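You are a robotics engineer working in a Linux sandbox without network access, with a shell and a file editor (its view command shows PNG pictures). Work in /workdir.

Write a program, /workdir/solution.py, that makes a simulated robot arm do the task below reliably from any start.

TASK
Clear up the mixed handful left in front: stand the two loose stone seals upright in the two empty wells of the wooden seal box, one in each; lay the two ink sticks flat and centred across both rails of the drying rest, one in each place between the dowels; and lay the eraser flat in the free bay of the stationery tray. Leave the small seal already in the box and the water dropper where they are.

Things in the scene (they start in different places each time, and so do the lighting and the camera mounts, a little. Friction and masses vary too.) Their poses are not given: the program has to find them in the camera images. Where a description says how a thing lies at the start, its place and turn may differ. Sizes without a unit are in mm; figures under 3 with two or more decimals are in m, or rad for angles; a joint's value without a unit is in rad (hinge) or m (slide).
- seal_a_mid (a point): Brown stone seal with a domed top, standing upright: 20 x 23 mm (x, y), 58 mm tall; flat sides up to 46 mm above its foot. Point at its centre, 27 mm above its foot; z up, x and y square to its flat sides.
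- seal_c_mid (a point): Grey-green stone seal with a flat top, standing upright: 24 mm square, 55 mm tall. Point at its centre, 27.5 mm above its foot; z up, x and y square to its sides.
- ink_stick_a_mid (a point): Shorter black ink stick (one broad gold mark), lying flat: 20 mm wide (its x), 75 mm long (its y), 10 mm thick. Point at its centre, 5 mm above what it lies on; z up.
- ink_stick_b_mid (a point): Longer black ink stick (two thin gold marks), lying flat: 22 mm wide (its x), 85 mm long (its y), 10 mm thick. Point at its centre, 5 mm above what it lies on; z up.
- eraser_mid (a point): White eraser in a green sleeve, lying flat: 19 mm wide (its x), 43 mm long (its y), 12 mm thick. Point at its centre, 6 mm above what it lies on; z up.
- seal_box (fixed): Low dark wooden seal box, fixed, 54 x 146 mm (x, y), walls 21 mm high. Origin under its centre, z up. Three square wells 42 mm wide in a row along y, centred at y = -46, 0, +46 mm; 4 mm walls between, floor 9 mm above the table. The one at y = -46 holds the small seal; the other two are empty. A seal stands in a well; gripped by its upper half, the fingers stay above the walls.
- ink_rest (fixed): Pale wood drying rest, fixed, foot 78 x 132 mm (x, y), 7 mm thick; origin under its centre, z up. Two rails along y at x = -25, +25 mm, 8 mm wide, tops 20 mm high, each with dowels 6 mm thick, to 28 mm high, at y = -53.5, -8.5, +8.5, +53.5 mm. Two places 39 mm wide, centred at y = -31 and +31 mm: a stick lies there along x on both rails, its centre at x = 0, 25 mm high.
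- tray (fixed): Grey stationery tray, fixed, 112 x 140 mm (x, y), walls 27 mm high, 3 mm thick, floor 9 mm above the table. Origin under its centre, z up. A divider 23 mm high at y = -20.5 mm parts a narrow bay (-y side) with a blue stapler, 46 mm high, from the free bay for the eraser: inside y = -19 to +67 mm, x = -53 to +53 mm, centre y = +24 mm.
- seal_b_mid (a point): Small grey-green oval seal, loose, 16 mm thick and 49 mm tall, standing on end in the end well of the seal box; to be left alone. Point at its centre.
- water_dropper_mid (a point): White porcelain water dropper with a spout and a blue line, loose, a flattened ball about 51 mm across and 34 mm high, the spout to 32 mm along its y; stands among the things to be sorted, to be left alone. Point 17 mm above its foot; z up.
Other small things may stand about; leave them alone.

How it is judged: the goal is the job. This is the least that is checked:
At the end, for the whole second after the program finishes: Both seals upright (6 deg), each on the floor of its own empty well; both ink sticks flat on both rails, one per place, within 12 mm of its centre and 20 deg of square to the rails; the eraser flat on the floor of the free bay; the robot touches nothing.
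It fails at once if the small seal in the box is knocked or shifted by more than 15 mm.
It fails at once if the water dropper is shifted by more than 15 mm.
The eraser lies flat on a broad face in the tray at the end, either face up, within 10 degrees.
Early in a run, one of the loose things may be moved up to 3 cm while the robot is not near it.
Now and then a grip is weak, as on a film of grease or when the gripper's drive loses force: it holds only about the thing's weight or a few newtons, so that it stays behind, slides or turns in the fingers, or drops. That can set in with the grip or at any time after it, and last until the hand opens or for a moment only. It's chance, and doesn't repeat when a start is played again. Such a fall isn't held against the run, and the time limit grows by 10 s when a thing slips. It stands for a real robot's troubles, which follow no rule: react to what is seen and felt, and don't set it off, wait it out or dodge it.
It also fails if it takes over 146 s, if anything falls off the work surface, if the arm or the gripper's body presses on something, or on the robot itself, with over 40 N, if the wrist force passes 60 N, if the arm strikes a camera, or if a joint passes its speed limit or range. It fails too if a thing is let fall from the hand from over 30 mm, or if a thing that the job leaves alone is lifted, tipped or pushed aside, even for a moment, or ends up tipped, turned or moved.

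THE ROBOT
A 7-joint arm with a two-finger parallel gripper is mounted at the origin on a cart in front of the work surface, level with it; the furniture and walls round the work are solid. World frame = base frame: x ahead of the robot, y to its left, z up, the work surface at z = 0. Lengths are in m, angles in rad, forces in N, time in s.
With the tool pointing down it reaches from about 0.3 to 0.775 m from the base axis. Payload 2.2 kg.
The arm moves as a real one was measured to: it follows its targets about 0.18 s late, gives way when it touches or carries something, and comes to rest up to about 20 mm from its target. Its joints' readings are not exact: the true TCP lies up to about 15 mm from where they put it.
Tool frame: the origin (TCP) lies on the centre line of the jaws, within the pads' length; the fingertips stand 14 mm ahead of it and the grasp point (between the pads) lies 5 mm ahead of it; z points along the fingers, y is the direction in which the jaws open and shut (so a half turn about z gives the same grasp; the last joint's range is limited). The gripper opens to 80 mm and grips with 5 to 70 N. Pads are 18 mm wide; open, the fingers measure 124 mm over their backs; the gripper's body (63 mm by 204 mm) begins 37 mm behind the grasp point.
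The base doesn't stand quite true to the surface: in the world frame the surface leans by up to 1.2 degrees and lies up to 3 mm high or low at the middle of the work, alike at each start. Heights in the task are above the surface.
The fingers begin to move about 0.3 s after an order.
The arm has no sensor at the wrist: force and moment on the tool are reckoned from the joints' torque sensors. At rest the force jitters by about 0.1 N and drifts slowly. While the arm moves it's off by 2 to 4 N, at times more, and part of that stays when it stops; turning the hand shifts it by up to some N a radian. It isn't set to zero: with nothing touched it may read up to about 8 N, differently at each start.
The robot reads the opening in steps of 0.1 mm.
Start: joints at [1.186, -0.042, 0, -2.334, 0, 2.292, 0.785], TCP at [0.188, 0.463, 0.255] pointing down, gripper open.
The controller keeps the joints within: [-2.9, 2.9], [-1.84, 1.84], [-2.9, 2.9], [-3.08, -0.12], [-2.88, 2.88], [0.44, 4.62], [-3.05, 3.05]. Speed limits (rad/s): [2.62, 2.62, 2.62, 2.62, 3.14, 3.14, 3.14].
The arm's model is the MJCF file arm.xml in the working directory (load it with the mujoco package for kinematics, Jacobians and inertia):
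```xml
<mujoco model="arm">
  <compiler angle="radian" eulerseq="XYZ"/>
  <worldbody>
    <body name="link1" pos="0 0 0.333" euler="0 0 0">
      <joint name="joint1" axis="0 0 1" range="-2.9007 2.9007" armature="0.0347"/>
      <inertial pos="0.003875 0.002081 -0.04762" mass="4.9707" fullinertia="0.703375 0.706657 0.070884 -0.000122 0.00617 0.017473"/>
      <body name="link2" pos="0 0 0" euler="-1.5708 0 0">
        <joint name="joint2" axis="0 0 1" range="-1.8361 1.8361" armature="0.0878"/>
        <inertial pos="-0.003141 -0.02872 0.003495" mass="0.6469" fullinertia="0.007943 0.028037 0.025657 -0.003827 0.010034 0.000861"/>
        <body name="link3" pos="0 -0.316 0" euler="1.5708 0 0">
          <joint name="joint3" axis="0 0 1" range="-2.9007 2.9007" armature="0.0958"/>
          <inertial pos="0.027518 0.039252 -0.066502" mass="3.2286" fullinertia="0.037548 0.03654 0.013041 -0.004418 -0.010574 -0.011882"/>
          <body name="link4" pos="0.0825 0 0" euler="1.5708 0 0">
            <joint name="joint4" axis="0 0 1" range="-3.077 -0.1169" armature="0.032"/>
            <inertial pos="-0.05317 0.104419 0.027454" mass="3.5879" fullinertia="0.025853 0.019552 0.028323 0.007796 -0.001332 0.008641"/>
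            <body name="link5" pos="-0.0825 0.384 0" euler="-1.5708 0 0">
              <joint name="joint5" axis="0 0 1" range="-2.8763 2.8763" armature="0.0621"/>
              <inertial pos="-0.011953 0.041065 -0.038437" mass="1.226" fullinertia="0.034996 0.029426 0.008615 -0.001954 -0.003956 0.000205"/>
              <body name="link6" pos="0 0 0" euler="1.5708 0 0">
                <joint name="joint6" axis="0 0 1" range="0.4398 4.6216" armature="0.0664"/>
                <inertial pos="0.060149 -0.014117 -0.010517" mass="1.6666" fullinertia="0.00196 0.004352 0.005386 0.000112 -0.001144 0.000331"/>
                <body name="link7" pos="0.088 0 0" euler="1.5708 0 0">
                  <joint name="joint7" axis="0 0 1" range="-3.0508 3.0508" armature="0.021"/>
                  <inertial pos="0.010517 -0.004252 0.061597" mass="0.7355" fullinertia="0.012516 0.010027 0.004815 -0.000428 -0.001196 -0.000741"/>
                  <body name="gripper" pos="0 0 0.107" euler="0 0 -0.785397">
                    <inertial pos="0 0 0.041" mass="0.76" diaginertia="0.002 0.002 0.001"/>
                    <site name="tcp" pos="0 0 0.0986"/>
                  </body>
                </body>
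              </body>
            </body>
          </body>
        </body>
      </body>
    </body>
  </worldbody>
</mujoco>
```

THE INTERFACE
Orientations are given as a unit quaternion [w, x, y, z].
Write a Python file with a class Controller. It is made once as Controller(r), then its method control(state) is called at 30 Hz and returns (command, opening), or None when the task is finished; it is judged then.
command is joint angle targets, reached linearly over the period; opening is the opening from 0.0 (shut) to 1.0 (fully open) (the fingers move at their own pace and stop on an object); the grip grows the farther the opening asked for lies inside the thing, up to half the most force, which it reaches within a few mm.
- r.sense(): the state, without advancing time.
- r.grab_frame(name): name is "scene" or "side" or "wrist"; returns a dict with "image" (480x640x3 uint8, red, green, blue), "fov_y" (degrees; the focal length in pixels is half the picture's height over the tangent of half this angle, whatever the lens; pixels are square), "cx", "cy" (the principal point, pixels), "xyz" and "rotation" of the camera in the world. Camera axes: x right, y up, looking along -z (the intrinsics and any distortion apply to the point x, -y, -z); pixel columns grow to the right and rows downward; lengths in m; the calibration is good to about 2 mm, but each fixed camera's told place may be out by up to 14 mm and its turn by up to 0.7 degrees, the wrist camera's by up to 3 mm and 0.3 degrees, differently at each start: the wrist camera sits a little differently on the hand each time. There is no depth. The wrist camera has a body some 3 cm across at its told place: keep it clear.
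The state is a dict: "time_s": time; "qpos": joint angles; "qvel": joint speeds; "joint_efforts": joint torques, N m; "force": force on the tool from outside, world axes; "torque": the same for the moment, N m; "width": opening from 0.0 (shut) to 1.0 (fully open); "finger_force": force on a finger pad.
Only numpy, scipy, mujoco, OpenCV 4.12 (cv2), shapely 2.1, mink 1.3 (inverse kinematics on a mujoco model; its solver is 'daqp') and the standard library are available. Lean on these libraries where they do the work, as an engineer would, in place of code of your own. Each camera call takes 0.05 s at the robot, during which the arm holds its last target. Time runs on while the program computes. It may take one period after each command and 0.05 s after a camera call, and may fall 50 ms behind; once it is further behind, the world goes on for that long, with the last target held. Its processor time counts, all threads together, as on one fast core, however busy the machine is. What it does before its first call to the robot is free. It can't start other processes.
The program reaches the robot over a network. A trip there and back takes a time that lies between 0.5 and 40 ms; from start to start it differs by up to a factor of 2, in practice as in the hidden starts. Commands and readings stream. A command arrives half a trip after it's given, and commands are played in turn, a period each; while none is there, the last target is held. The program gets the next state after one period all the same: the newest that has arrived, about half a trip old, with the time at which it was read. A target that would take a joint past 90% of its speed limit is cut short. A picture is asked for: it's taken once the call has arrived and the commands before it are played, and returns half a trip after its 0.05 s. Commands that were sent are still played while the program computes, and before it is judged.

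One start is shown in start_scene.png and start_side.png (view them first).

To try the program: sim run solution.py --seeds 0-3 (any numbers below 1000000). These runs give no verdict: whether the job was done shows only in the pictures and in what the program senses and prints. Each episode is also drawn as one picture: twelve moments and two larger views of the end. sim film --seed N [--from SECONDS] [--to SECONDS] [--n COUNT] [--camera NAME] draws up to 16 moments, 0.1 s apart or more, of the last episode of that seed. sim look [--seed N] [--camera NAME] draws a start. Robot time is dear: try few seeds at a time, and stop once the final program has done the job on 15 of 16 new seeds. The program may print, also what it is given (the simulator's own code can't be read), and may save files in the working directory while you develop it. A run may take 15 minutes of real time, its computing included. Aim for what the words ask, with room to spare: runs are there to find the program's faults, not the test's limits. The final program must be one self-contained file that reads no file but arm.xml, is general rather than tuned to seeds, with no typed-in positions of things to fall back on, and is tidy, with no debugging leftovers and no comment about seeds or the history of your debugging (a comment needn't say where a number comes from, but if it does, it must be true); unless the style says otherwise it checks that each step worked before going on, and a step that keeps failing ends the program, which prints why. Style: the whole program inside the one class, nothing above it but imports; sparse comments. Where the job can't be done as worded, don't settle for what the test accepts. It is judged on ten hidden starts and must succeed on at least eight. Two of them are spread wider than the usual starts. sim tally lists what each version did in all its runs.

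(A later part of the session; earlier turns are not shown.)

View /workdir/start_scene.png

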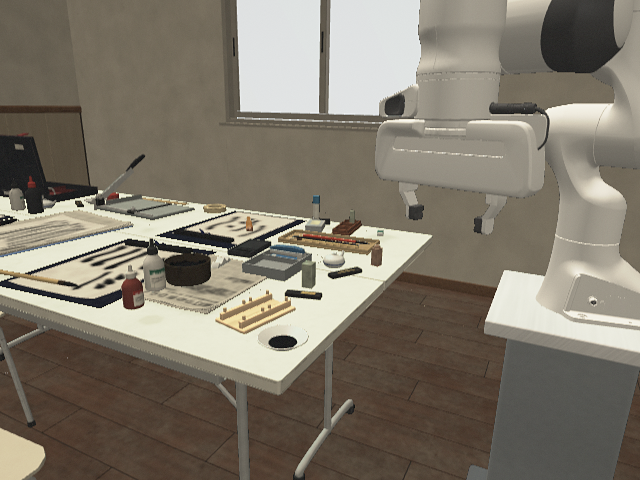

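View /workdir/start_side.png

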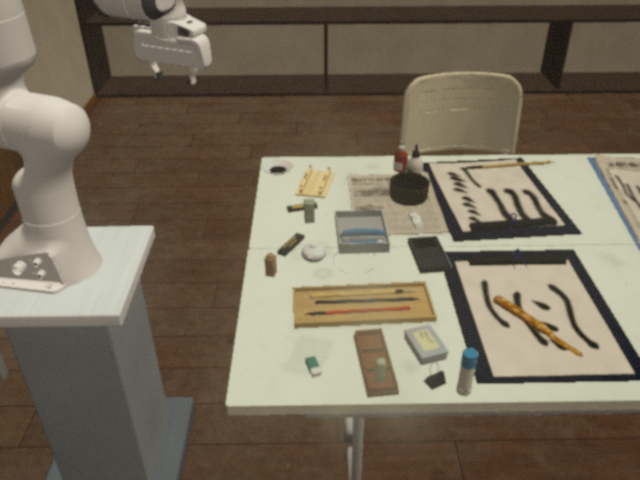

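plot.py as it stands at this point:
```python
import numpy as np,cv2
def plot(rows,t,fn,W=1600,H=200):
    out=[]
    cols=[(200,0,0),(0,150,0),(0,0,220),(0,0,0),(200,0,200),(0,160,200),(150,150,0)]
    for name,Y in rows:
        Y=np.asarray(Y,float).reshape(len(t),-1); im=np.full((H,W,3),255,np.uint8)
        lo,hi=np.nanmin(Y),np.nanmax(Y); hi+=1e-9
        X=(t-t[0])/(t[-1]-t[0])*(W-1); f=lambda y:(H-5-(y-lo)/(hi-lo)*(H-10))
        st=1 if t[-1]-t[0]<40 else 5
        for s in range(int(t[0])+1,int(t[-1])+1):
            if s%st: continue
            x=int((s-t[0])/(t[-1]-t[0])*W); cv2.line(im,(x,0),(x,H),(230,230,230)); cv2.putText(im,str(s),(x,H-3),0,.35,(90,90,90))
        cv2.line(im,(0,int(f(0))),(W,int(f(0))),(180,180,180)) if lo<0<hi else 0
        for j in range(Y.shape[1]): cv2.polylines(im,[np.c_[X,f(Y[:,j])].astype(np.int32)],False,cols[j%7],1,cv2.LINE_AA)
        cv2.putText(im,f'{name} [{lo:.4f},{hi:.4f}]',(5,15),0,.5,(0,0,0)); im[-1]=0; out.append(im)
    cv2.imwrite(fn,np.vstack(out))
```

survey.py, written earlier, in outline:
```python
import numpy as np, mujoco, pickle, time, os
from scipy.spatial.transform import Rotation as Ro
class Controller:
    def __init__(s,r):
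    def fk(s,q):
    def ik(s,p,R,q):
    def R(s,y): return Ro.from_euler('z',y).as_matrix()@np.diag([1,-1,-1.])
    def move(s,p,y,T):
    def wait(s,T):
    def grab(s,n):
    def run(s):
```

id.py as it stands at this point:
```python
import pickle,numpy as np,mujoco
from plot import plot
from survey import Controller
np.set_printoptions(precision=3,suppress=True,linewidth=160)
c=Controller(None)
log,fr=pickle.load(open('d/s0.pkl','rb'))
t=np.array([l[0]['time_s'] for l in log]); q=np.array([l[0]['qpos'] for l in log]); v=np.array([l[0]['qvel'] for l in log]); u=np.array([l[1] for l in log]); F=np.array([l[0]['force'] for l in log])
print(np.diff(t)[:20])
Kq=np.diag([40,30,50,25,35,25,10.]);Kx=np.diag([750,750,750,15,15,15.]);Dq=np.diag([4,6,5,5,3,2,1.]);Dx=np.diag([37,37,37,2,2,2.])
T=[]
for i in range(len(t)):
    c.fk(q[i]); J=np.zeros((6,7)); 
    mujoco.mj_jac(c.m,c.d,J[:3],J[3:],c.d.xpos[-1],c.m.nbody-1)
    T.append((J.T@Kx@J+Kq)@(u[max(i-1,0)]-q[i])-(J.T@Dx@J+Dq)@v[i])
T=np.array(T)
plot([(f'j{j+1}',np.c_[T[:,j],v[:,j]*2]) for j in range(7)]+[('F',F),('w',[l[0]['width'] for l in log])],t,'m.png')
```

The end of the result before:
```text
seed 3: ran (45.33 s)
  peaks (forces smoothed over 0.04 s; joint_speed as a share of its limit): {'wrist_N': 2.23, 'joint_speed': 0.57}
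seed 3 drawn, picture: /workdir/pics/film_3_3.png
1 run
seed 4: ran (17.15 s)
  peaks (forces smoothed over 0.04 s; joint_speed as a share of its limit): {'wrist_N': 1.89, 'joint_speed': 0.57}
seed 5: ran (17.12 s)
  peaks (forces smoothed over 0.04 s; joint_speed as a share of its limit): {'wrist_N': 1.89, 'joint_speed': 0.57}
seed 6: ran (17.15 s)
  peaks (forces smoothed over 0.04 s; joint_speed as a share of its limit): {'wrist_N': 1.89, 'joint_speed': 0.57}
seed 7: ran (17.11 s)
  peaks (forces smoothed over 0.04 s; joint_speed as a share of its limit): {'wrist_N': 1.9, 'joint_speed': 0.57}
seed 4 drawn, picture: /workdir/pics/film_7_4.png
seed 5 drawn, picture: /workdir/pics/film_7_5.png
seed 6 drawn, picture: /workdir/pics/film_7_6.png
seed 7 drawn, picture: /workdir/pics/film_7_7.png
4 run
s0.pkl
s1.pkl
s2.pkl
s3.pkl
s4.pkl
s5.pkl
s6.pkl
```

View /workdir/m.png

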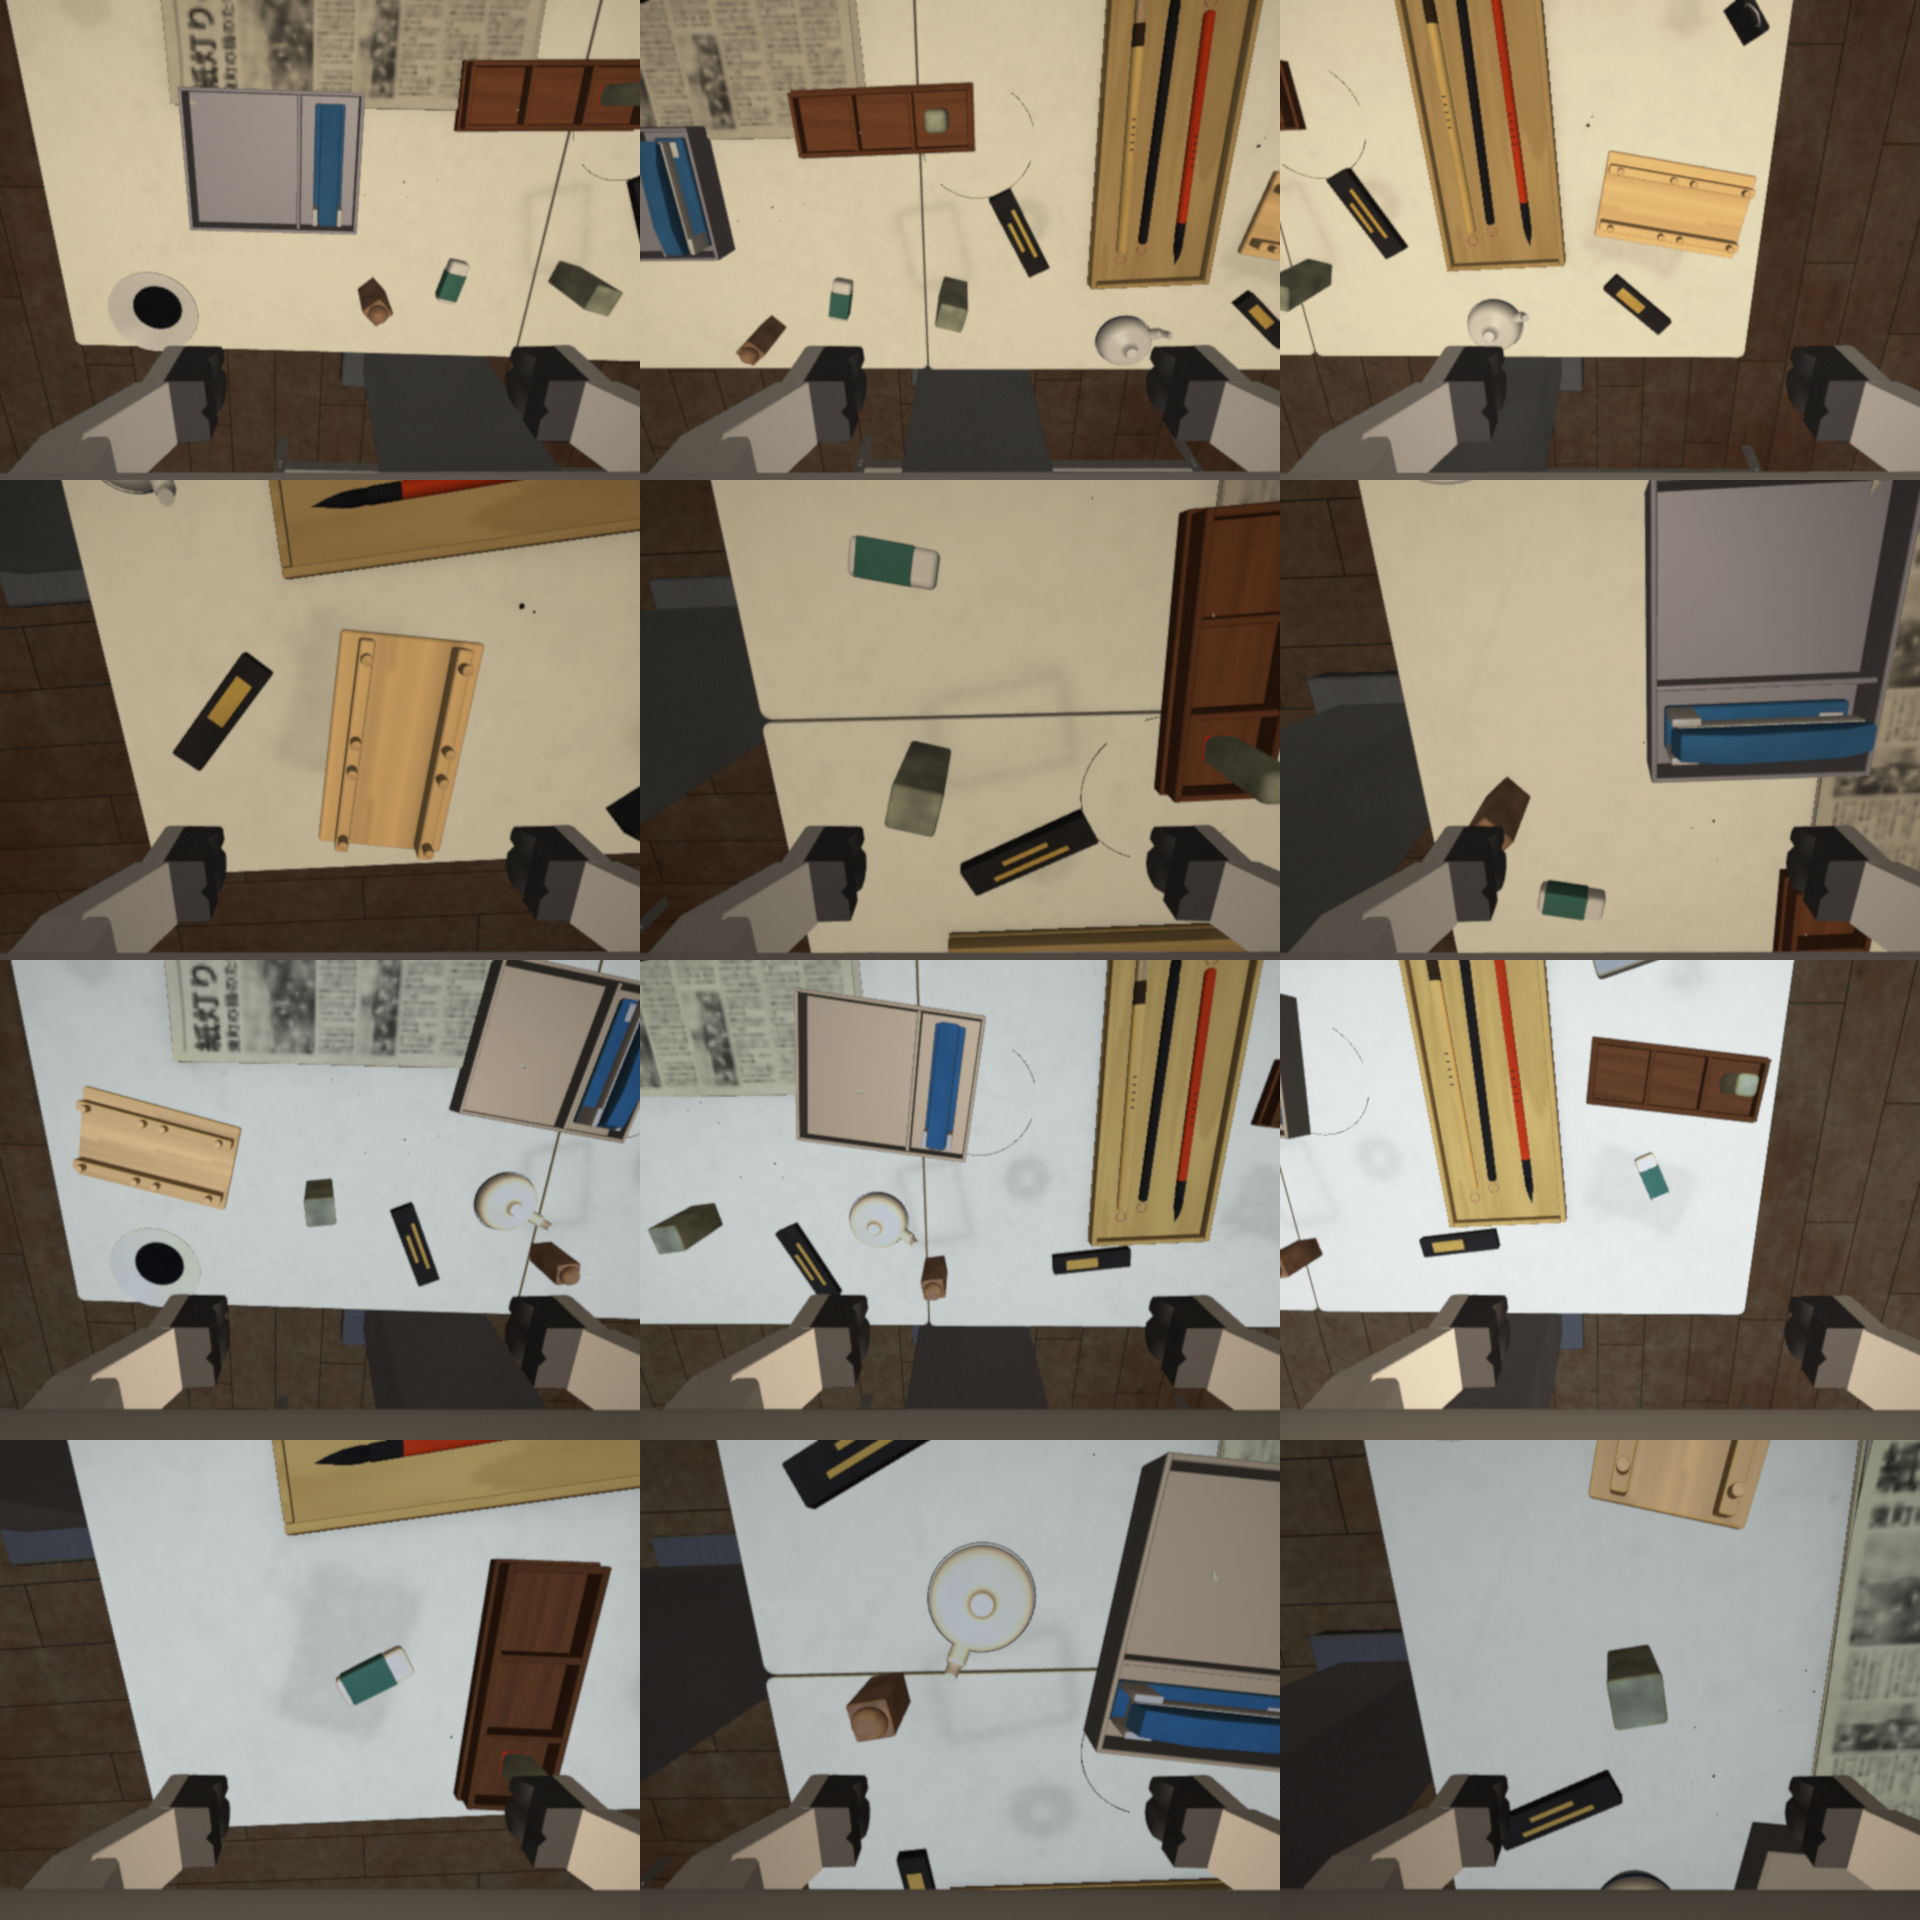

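```bash
cd /workdir; cat > id.py <<'E'
import pickle,numpy as np,mujoco
from plot import plot
from survey import Controller
from scipy.optimize import least_squares
from scipy.signal import savgol_filter
np.set_printoptions(precision=3,suppress=True,linewidth=160)
c=Controller(None)
def load(k):
    log,fr=pickle.load(open(f'd/s{k}.pkl','rb'))
    t=np.array([l[0]['time_s'] for l in log]); q=np.array([l[0]['qpos'] for l in log]); v=np.array([l[0]['qvel'] for l in log]); u=np.array([l[1] for l in log])
    a=np.gradient(v,t,axis=0); Js=[];I=[];G=[]
    for i in range(len(t)):
        c.fk(q[i]); J=np.zeros((6,7)); mujoco.mj_jac(c.m,c.d,J[:3],J[3:],c.d.xpos[-1],c.m.nbody-1); Js.append(J)
        c.d.qvel[:]=0; c.d.qacc[:]=0; mujoco.mj_inverse(c.m,c.d); g=c.d.qfrc_inverse.copy()
        c.d.qvel[:]=v[i]; c.d.qacc[:]=a[i]; mujoco.mj_inverse(c.m,c.d); I.append(c.d.qfrc_inverse-g); G.append(g)
    return t,q,v,u,np.array(Js),np.array(I),np.array(G)
D=[load(k) for k in (2,0)]
def res(x,full=False):
    Kq,Dq,fr,b=x[:7],x[7:14],x[14:21],x[21:28]; kx,kr,dx,dr=x[28:32]; out=[]
    for n,(t,q,v,u,J,I,G) in enumerate(D):
        d=x[32+n]
        ud=np.stack([np.interp(t-d,t,u[:,j]) for j in range(7)],1); e=ud-q
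        w=np.einsum('nij,nj->ni',J,e)*np.r_[[kx]*3,[kr]*3]-np.einsum('nij,nj->ni',J,v)*np.r_[[dx]*3,[dr]*3]
        tau=e*Kq-v*Dq+np.einsum('nij,ni->nj',J,w)-I-b-G*x[34:41]
        if full: return t,tau,v
        out.append(((tau-fr*np.sign(v))*(np.abs(v)>.02)*np.array([1,1,1,1,3,3,5])).ravel())
    out.append((x[:7]/x0[:7]-1)*20); out.append(x[34:41]*10)
    return np.concatenate(out)
x0=np.r_[40,30,50,25,35,25,10,4,6,5,5,3,2,1,[.5]*7,[0]*7,400,15,37,2,.08,.08,[0]*7]
r=least_squares(res,x0,loss='soft_l1',f_scale=.2,x_scale=np.abs(x0)+.1); x=r.x
for n,a in zip('Kq Dq fr b kx d g'.split(),np.split(x,[7,14,21,28,32,34])): print(n,a)
print(np.std(r.fun))
t,tau,v=res(x,True)
plot([(f'j{j+1}',np.c_[tau[:,j],x[14+j]*np.sign(v[:,j])*(abs(v[:,j])>.005)]) for j in range(7)],t,'m.png',W=1900)
E
python id.py
```

View /workdir/m.png

```text
Kq [39.693 30.053 50.114 24.735 35.169 24.802  7.633]
Dq [4.075 5.806 6.168 5.263 3.016 2.077 0.747]
fr [0.775 1.162 0.676 0.972 0.83  0.564 0.44 ]
b [-0.502 -0.899 -0.13   0.038 -0.005 -0.13  -0.004]
kx [396.203  14.033  35.844   1.785]
d [0.119 0.119]
g [ 0.     0.023  0.003  0.06  -0.007  0.067 -0.004]
0.05791174309342322
```

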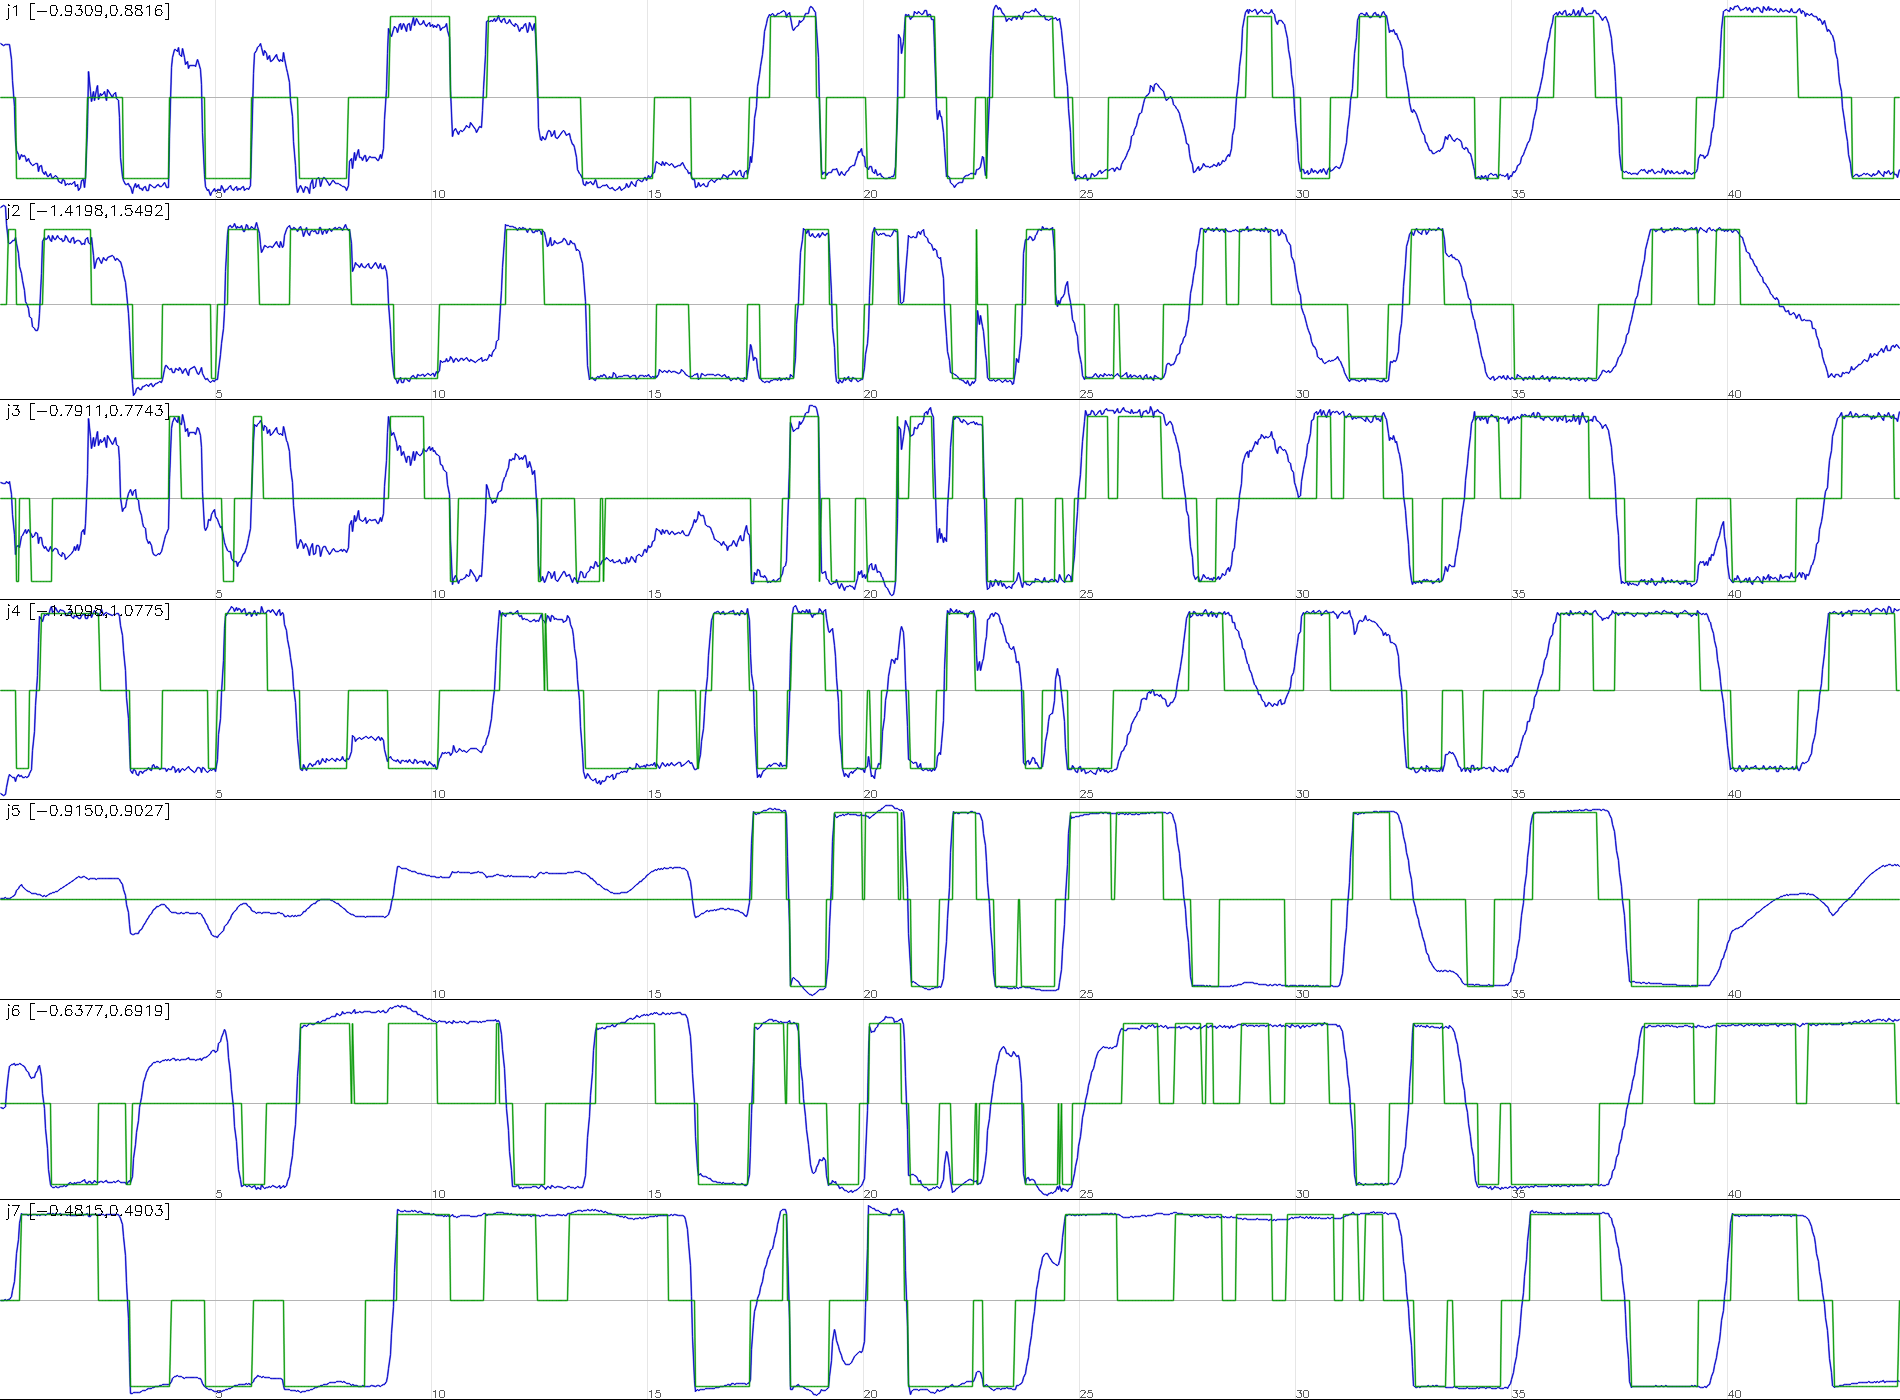

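```bash
cd /workdir; cat > id2.py <<'E'
exec(open('id.py').read().split('def res')[0])
D=[load(k) for k in (2,0,3,4)]
Kq=np.array([40,30,50,25,35,25,10.]);Dq=np.array([4,6,5,5,3,2,1.]);Kx=np.array([400]*3+[15]*3);Dx=np.array([37]*3+[2]*3)
RR=[np.array([c.fk(q)[1] for q in d[1]]) for d in D]
def res(x,full=False):
    fr,b=x[:7],x[7:14]; out=[]
    for n,(t,q,v,u,J,I,G) in enumerate(D):
        d=x[18+n]
        ud=np.stack([np.interp(t-d,t,u[:,j]) for j in range(7)],1); e=ud-q
        w=np.einsum('nij,nj->ni',J,e)*Kx-np.einsum('nij,nj->ni',J,v)*Dx
        w[:,2]-=x[14]; w[:,3:]-=np.cross(RR[n]@x[15:18],[0,0,1])
        tau=e*Kq-v*Dq+np.einsum('nij,ni->nj',J,w)-I-b
        if full: return t,tau,v
        out.append(((tau-fr*np.sign(v))*(np.abs(v)>.02)*np.array([1,1,1,1,3,3,5])).ravel())
    return np.concatenate(out)
x0=np.r_[[.5]*7,[0]*7,0,0,0,0,[.11]*4]
r=least_squares(res,x0,loss='soft_l1',f_scale=.2,x_scale=np.abs(x0)+.1); x=r.x
for n,a in zip('fr b pay d'.split(),np.split(x,[7,14,18])): print(n,a)
print(np.std(r.fun.reshape(-1,7),0))
E
python id2.py
```

```text
fr [0.817 1.169 0.742 1.038 0.84  0.598 0.502]
b [-0.524 -0.163 -0.127  0.129 -0.046 -0.135 -0.011]
pay [ 2.946 -0.107 -0.052 -0.081]
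d [0.116 0.117 0.125 0.133]
[0.064 0.045 0.032 0.052 0.011 0.04  0.124]
```

```bash
cd /workdir; python - <<'E'
import pickle,numpy as np,cv2
def fr(k): return [f for f in pickle.load(open(f'd/s{k}.pkl','rb'))[1] if f['name']=='wrist']
W=[]
for k in (1,4,5,6):
    F=fr(k); W+=[f['image'][...,::-1] for f in (F[:3] if k>1 else F[8:11])]
cv2.imwrite('m.png',np.vstack([np.hstack(W[i:i+3]) for i in range(0,len(W),3)]))
def crop(k,i,x,y,w=130): return cv2.resize(fr(k)[i]['image'][y-w//2:y+w//2,x-w//2:x+w//2,::-1],(520,520),interpolation=cv2.INTER_CUBIC)
a=np.hstack([crop(2,4,253,82),crop(2,4,278,308),crop(3,4,238,268),crop(0,7,457,66)])
b=np.hstack([crop(0,10,185,395,160),crop(0,10,540,395,160),crop(0,11,365,395,160),crop(3,4,520,385,160)])
cv2.imwrite('m1.png',np.vstack([a,b]))
E
```

View /workdir/m.png

View /workdir/m1.png

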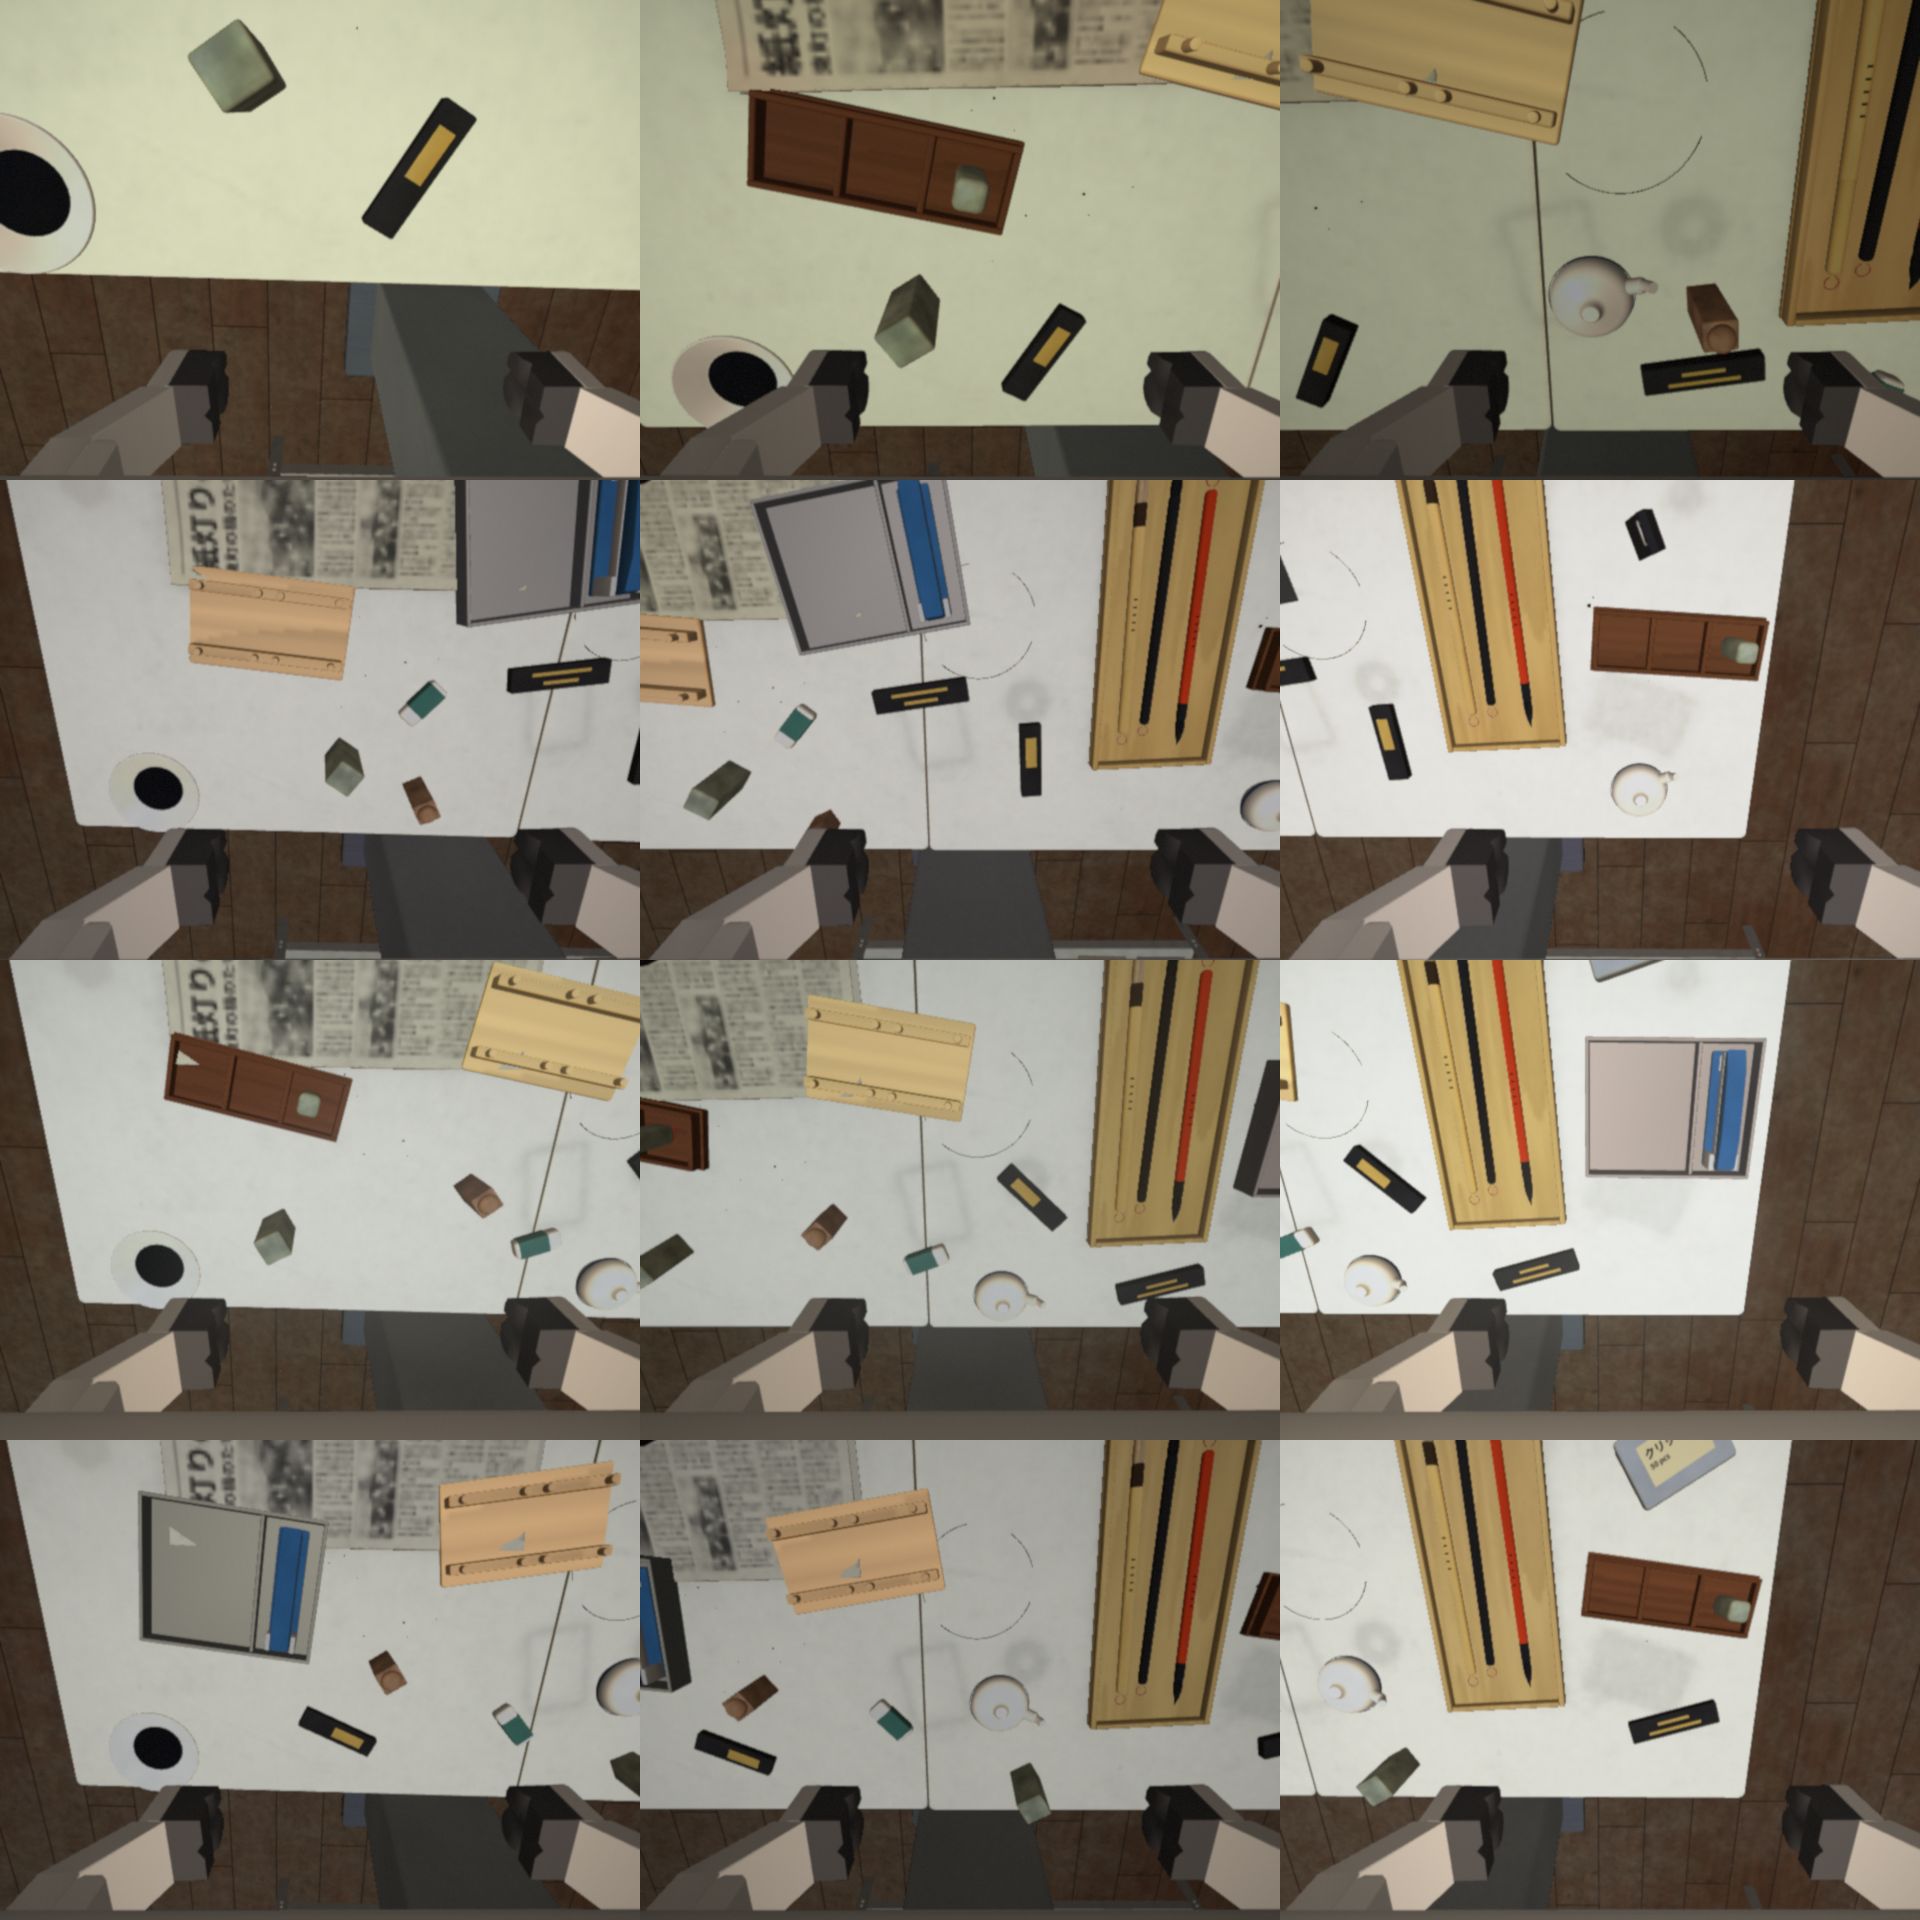

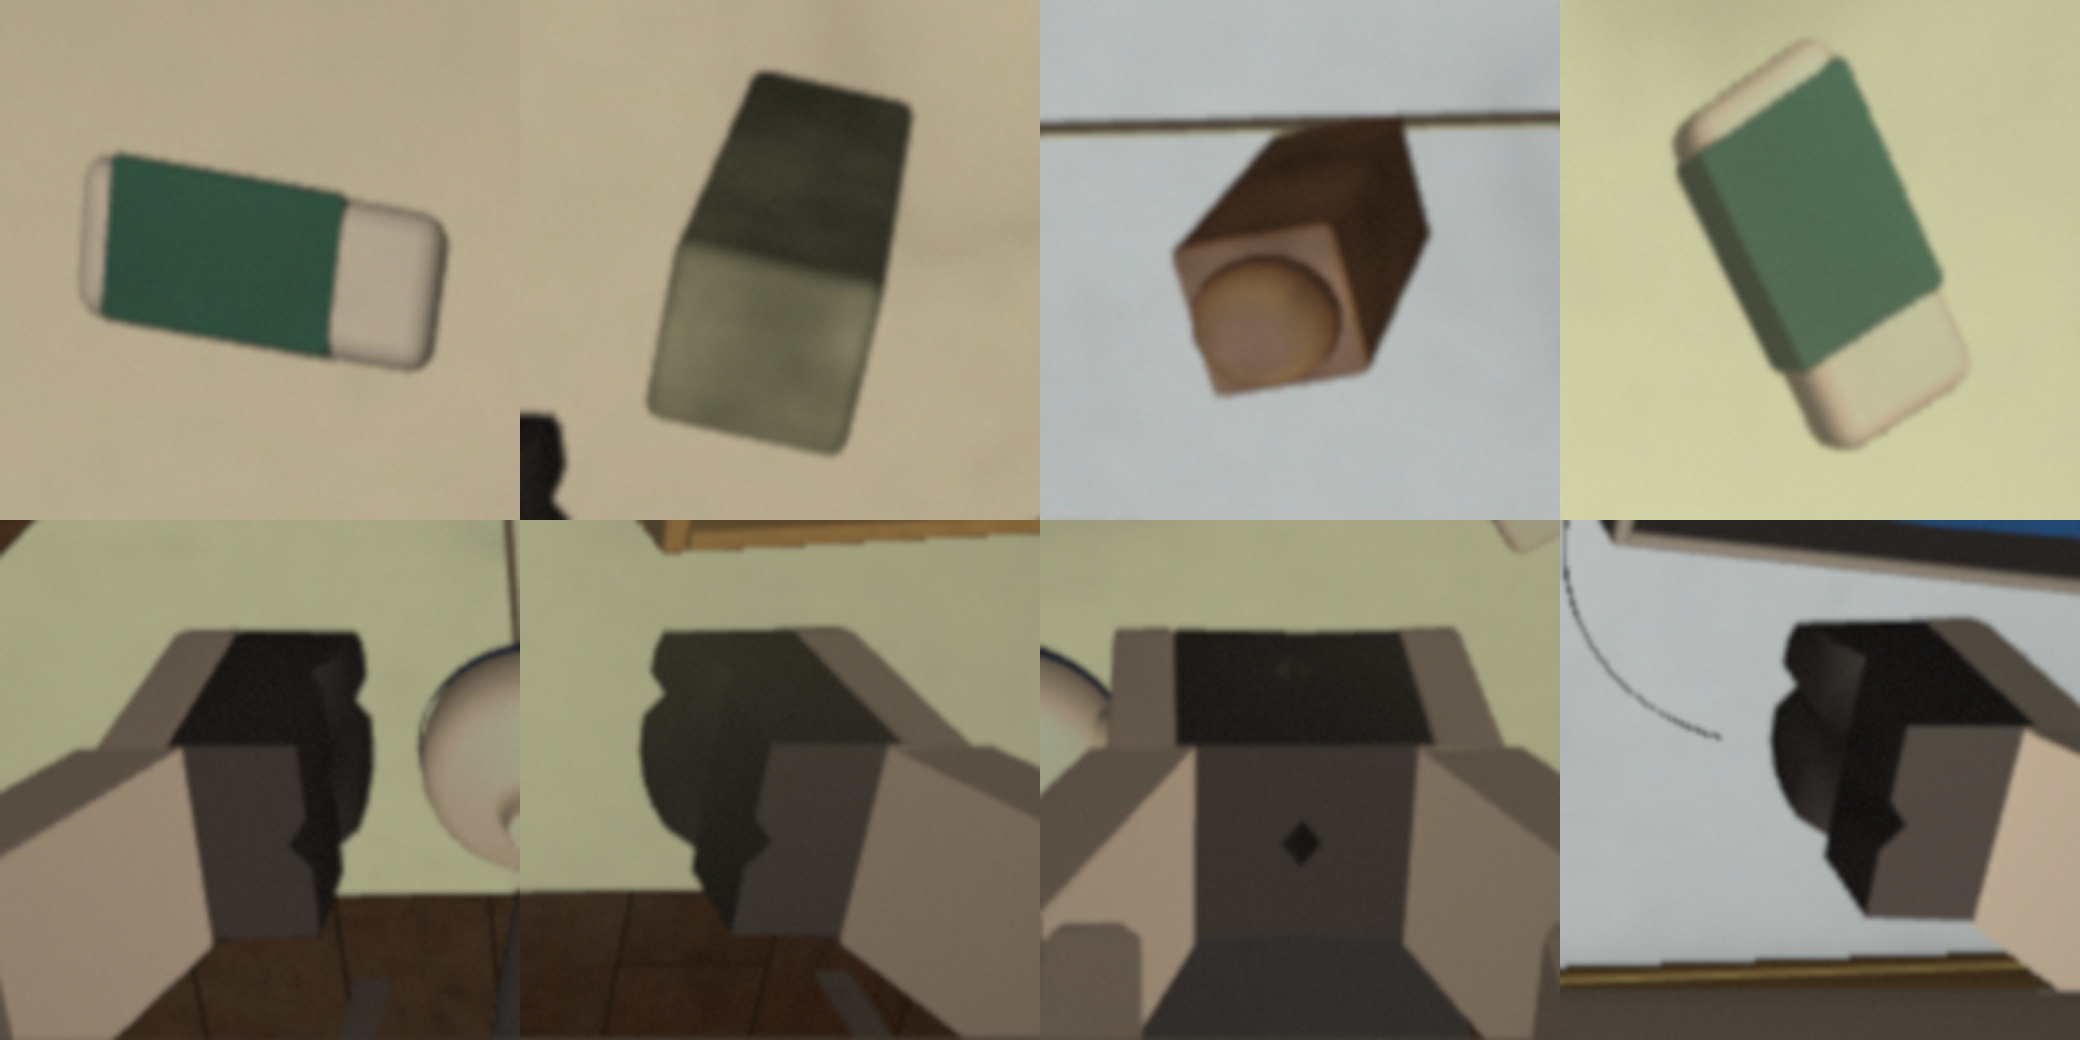

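```bash
cd /workdir; cat > col.py <<'E'
import pickle,numpy as np,cv2
np.set_printoptions(precision=2,suppress=True,linewidth=160)
def fr(k): return [f for f in pickle.load(open(f'd/s{k}.pkl','rb'))[1] if f['name']=='wrist']
def feat(im):
    im=cv2.GaussianBlur(im.astype(np.float32),(0,0),1)
    lo=im.min(2); a,b=np.percentile(lo[:340],[75,92]); w=np.median(im[:340][(lo[:340]>=a)&(lo[:340]<=b)],0)
    n=im/w; L=np.log(n+.03); return w,np.dstack([n.mean(2),L[...,0]-L[...,1],L[...,1]-L[...,2]])
P={'rest':[(2,2,395,205),(2,3,400,270),(3,0,160,185),(4,0,270,145),(5,1,250,100),(6,1,210,110),(1,10,170,50),(0,6,50,80)],
'brushtray':[(2,1,550,150),(3,1,545,150),(6,1,545,150),(0,10,560,200)],
'box':[(2,1,190,125),(3,2,345,110),(4,2,340,160),(5,0,260,125),(6,2,335,140),(1,9,160,150),(0,10,160,70),(2,4,555,150),(2,4,600,100)],
'sealA':[(2,0,376,313),(2,0,373,290),(3,4,230,280),(3,4,255,250),(4,0,420,310),(5,0,488,245),(5,0,470,230),(6,0,390,243),(6,0,383,222),(0,9,490,215),(0,9,535,315),(0,7,30,65),(1,10,432,305),(1,10,440,340),(0,8,560,65),(0,8,605,50)],
'sealC':[(2,4,275,325),(2,4,285,285),(3,5,357,268),(3,5,352,222),(4,0,345,298),(4,0,335,275),(5,0,273,287),(5,0,283,260),(1,8,230,65),(1,8,270,90),(0,10,430,160),(0,10,395,145),(6,2,92,350),(6,2,120,325)],
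'eraser':[(2,4,240,80),(3,3,368,237),(4,0,422,222),(5,0,533,282),(6,1,255,283),(0,7,457,60),(0,10,425,290),(3,2,373,220)],
'stick':[(2,3,190,275),(5,1,370,215),(5,1,540,310),(5,2,228,315),(0,4,350,130),(0,8,420,220),(1,8,385,215),(6,0,310,278)],
'gold':[(2,3,230,222),(5,1,385,232),(0,8,350,222),(1,8,430,155)],
'stapler':[(2,0,330,160),(3,1,305,120),(4,1,280,70),(5,2,455,150),(6,0,290,140),(0,9,250,130)],
'tray':[(2,0,250,160),(3,1,220,100),(4,1,200,100),(5,2,360,150),(6,0,210,160),(0,9,140,160)],
'floor':[(2,0,20,250),(3,0,20,250),(5,0,20,250),(0,4,100,320)],
'paper':[(2,0,330,40),(3,0,330,40),(5,1,100,100),(6,1,100,100)]}
for n,L in P.items():
    print(n); print(np.array([feat(fr(k)[i]['image'])[1][y,x] for k,i,x,y in L]).T)
for k in range(7): print([feat(f['image'])[0].round() for f in fr(k)[1:6]])
E
python col.py
```

```text
rest
[[0.84 0.83 0.89 0.82 0.91 0.9  0.85 0.88]
 [0.16 0.17 0.18 0.19 0.14 0.21 0.16 0.09]
 [0.29 0.29 0.26 0.25 0.3  0.26 0.25 0.31]]
brushtray
[[0.31 0.45 0.36 0.56]
 [1.13 0.3  0.53 0.27]
 [0.72 0.36 0.38 0.41]]
box
[[0.31 0.3  0.31 0.31 0.3  0.28 0.26 0.25 0.26]
 [0.45 0.42 0.44 0.44 0.47 0.48 0.44 0.47 0.48]
 [0.38 0.35 0.38 0.29 0.37 0.29 0.4  0.38 0.4 ]]
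sealA
[[ 0.5   0.26  0.53  0.2   0.28  0.56  0.38  0.54  0.25  1.    0.56  0.31  0.24  0.53  0.31  0.48]
 [ 0.23  0.23  0.25  0.35  0.31  0.21  0.21  0.24  0.31 -0.    0.19  0.32  0.34  0.25  0.18  0.28]
 [ 0.18  0.16  0.27  0.33  0.27  0.15  0.15  0.19  0.28 -0.    0.13  0.16  0.22  0.13  0.08  0.16]]
sealC
[[ 0.54  0.31  0.58  0.22  0.56  0.31  0.59  0.35  0.55  0.21  0.62  0.43  0.56  0.26]
 [-0.04 -0.04 -0.05  0.08 -0.05  0.02 -0.04  0.03 -0.04  0.03 -0.03  0.03 -0.04  0.03]
 [ 0.08  0.08  0.08  0.26  0.08  0.17  0.07  0.12  0.07  0.1   0.06  0.05  0.08  0.19]]
eraser
[[ 0.38  0.4   0.39  0.44  0.39  0.46  0.48  0.43]
 [-0.52 -0.52 -0.52 -0.37 -0.52 -0.27 -0.26 -0.51]
 [ 0.06  0.04  0.06  0.04  0.05  0.03  0.03  0.04]]
stick
[[ 0.16  0.29  0.2   0.28  0.36  0.35  0.17  0.16]
 [ 0.04  0.01  0.04  0.01  0.    0.01  0.03  0.03]
 [-0.08 -0.02  0.05 -0.    0.   -0.   -0.07 -0.07]]
gold
[[0.63 0.65 0.66 0.61]
 [0.17 0.17 0.17 0.21]
 [0.61 0.48 0.44 0.58]]
stapler
[[ 0.42  0.42  0.41  0.46  0.41  0.43]
 [-0.58 -0.62 -0.6  -0.48 -0.61 -0.48]
 [-0.43 -0.43 -0.43 -0.38 -0.43 -0.41]]
tray
[[ 0.74  0.77  0.7   0.77  0.7   0.59]
 [ 0.    0.11  0.03  0.08  0.02  0.08]
 [-0.12  0.12 -0.01  0.03  0.04 -0.13]]
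floor
[[0.25 0.25 0.26 0.27]
 [0.21 0.23 0.22 0.28]
 [0.12 0.27 0.23 0.13]]
paper
[[0.75 0.75 0.7  0.71]
 [0.02 0.02 0.02 0.02]
 [0.02 0.08 0.08 0.02]]
[array([237., 237., 199.], dtype=float32), array([237., 237., 199.], dtype=float32), array([237., 237., 198.], dtype=float32), array([221., 220., 177.], dtype=float32), array([234., 234., 194.], dtype=float32)]
[array([236., 237., 220.], dtype=float32), array([236., 237., 215.], dtype=float32), array([234., 235., 217.], dtype=float32), array([227., 228., 199.], dtype=float32), array([236., 237., 216.], dtype=float32)]
[array([213., 198., 165.], dtype=float32), array([226., 214., 179.], dtype=float32), array([186., 172., 143.], dtype=float32), array([183., 170., 141.], dtype=float32), array([200., 185., 154.], dtype=float32)]
[array([198., 204., 203.], dtype=float32), array([229., 233., 232.], dtype=float32), array([195., 201., 200.], dtype=float32), array([181., 187., 186.], dtype=float32), array([174., 179., 178.], dtype=float32)]
[array([193., 191., 185.], dtype=float32), array([226., 225., 220.], dtype=float32), array([206., 204., 198.], dtype=float32), array([178., 176., 170.], dtype=float32), array([173., 171., 166.], dtype=float32)]
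[array([187., 189., 183.], dtype=float32), array([230., 232., 227.], dtype=float32), array([201., 203., 196.], dtype=float32), array([170., 172., 166.], dtype=float32), array([186., 189., 182.], dtype=float32)]
[array([169., 169., 162.], dtype=float32), array([217., 217., 208.], dtype=float32), array([199., 200., 191.], dtype=float32), array([152., 152., 145.], dtype=float32), array([176., 176., 168.], dtype=float32)]
```

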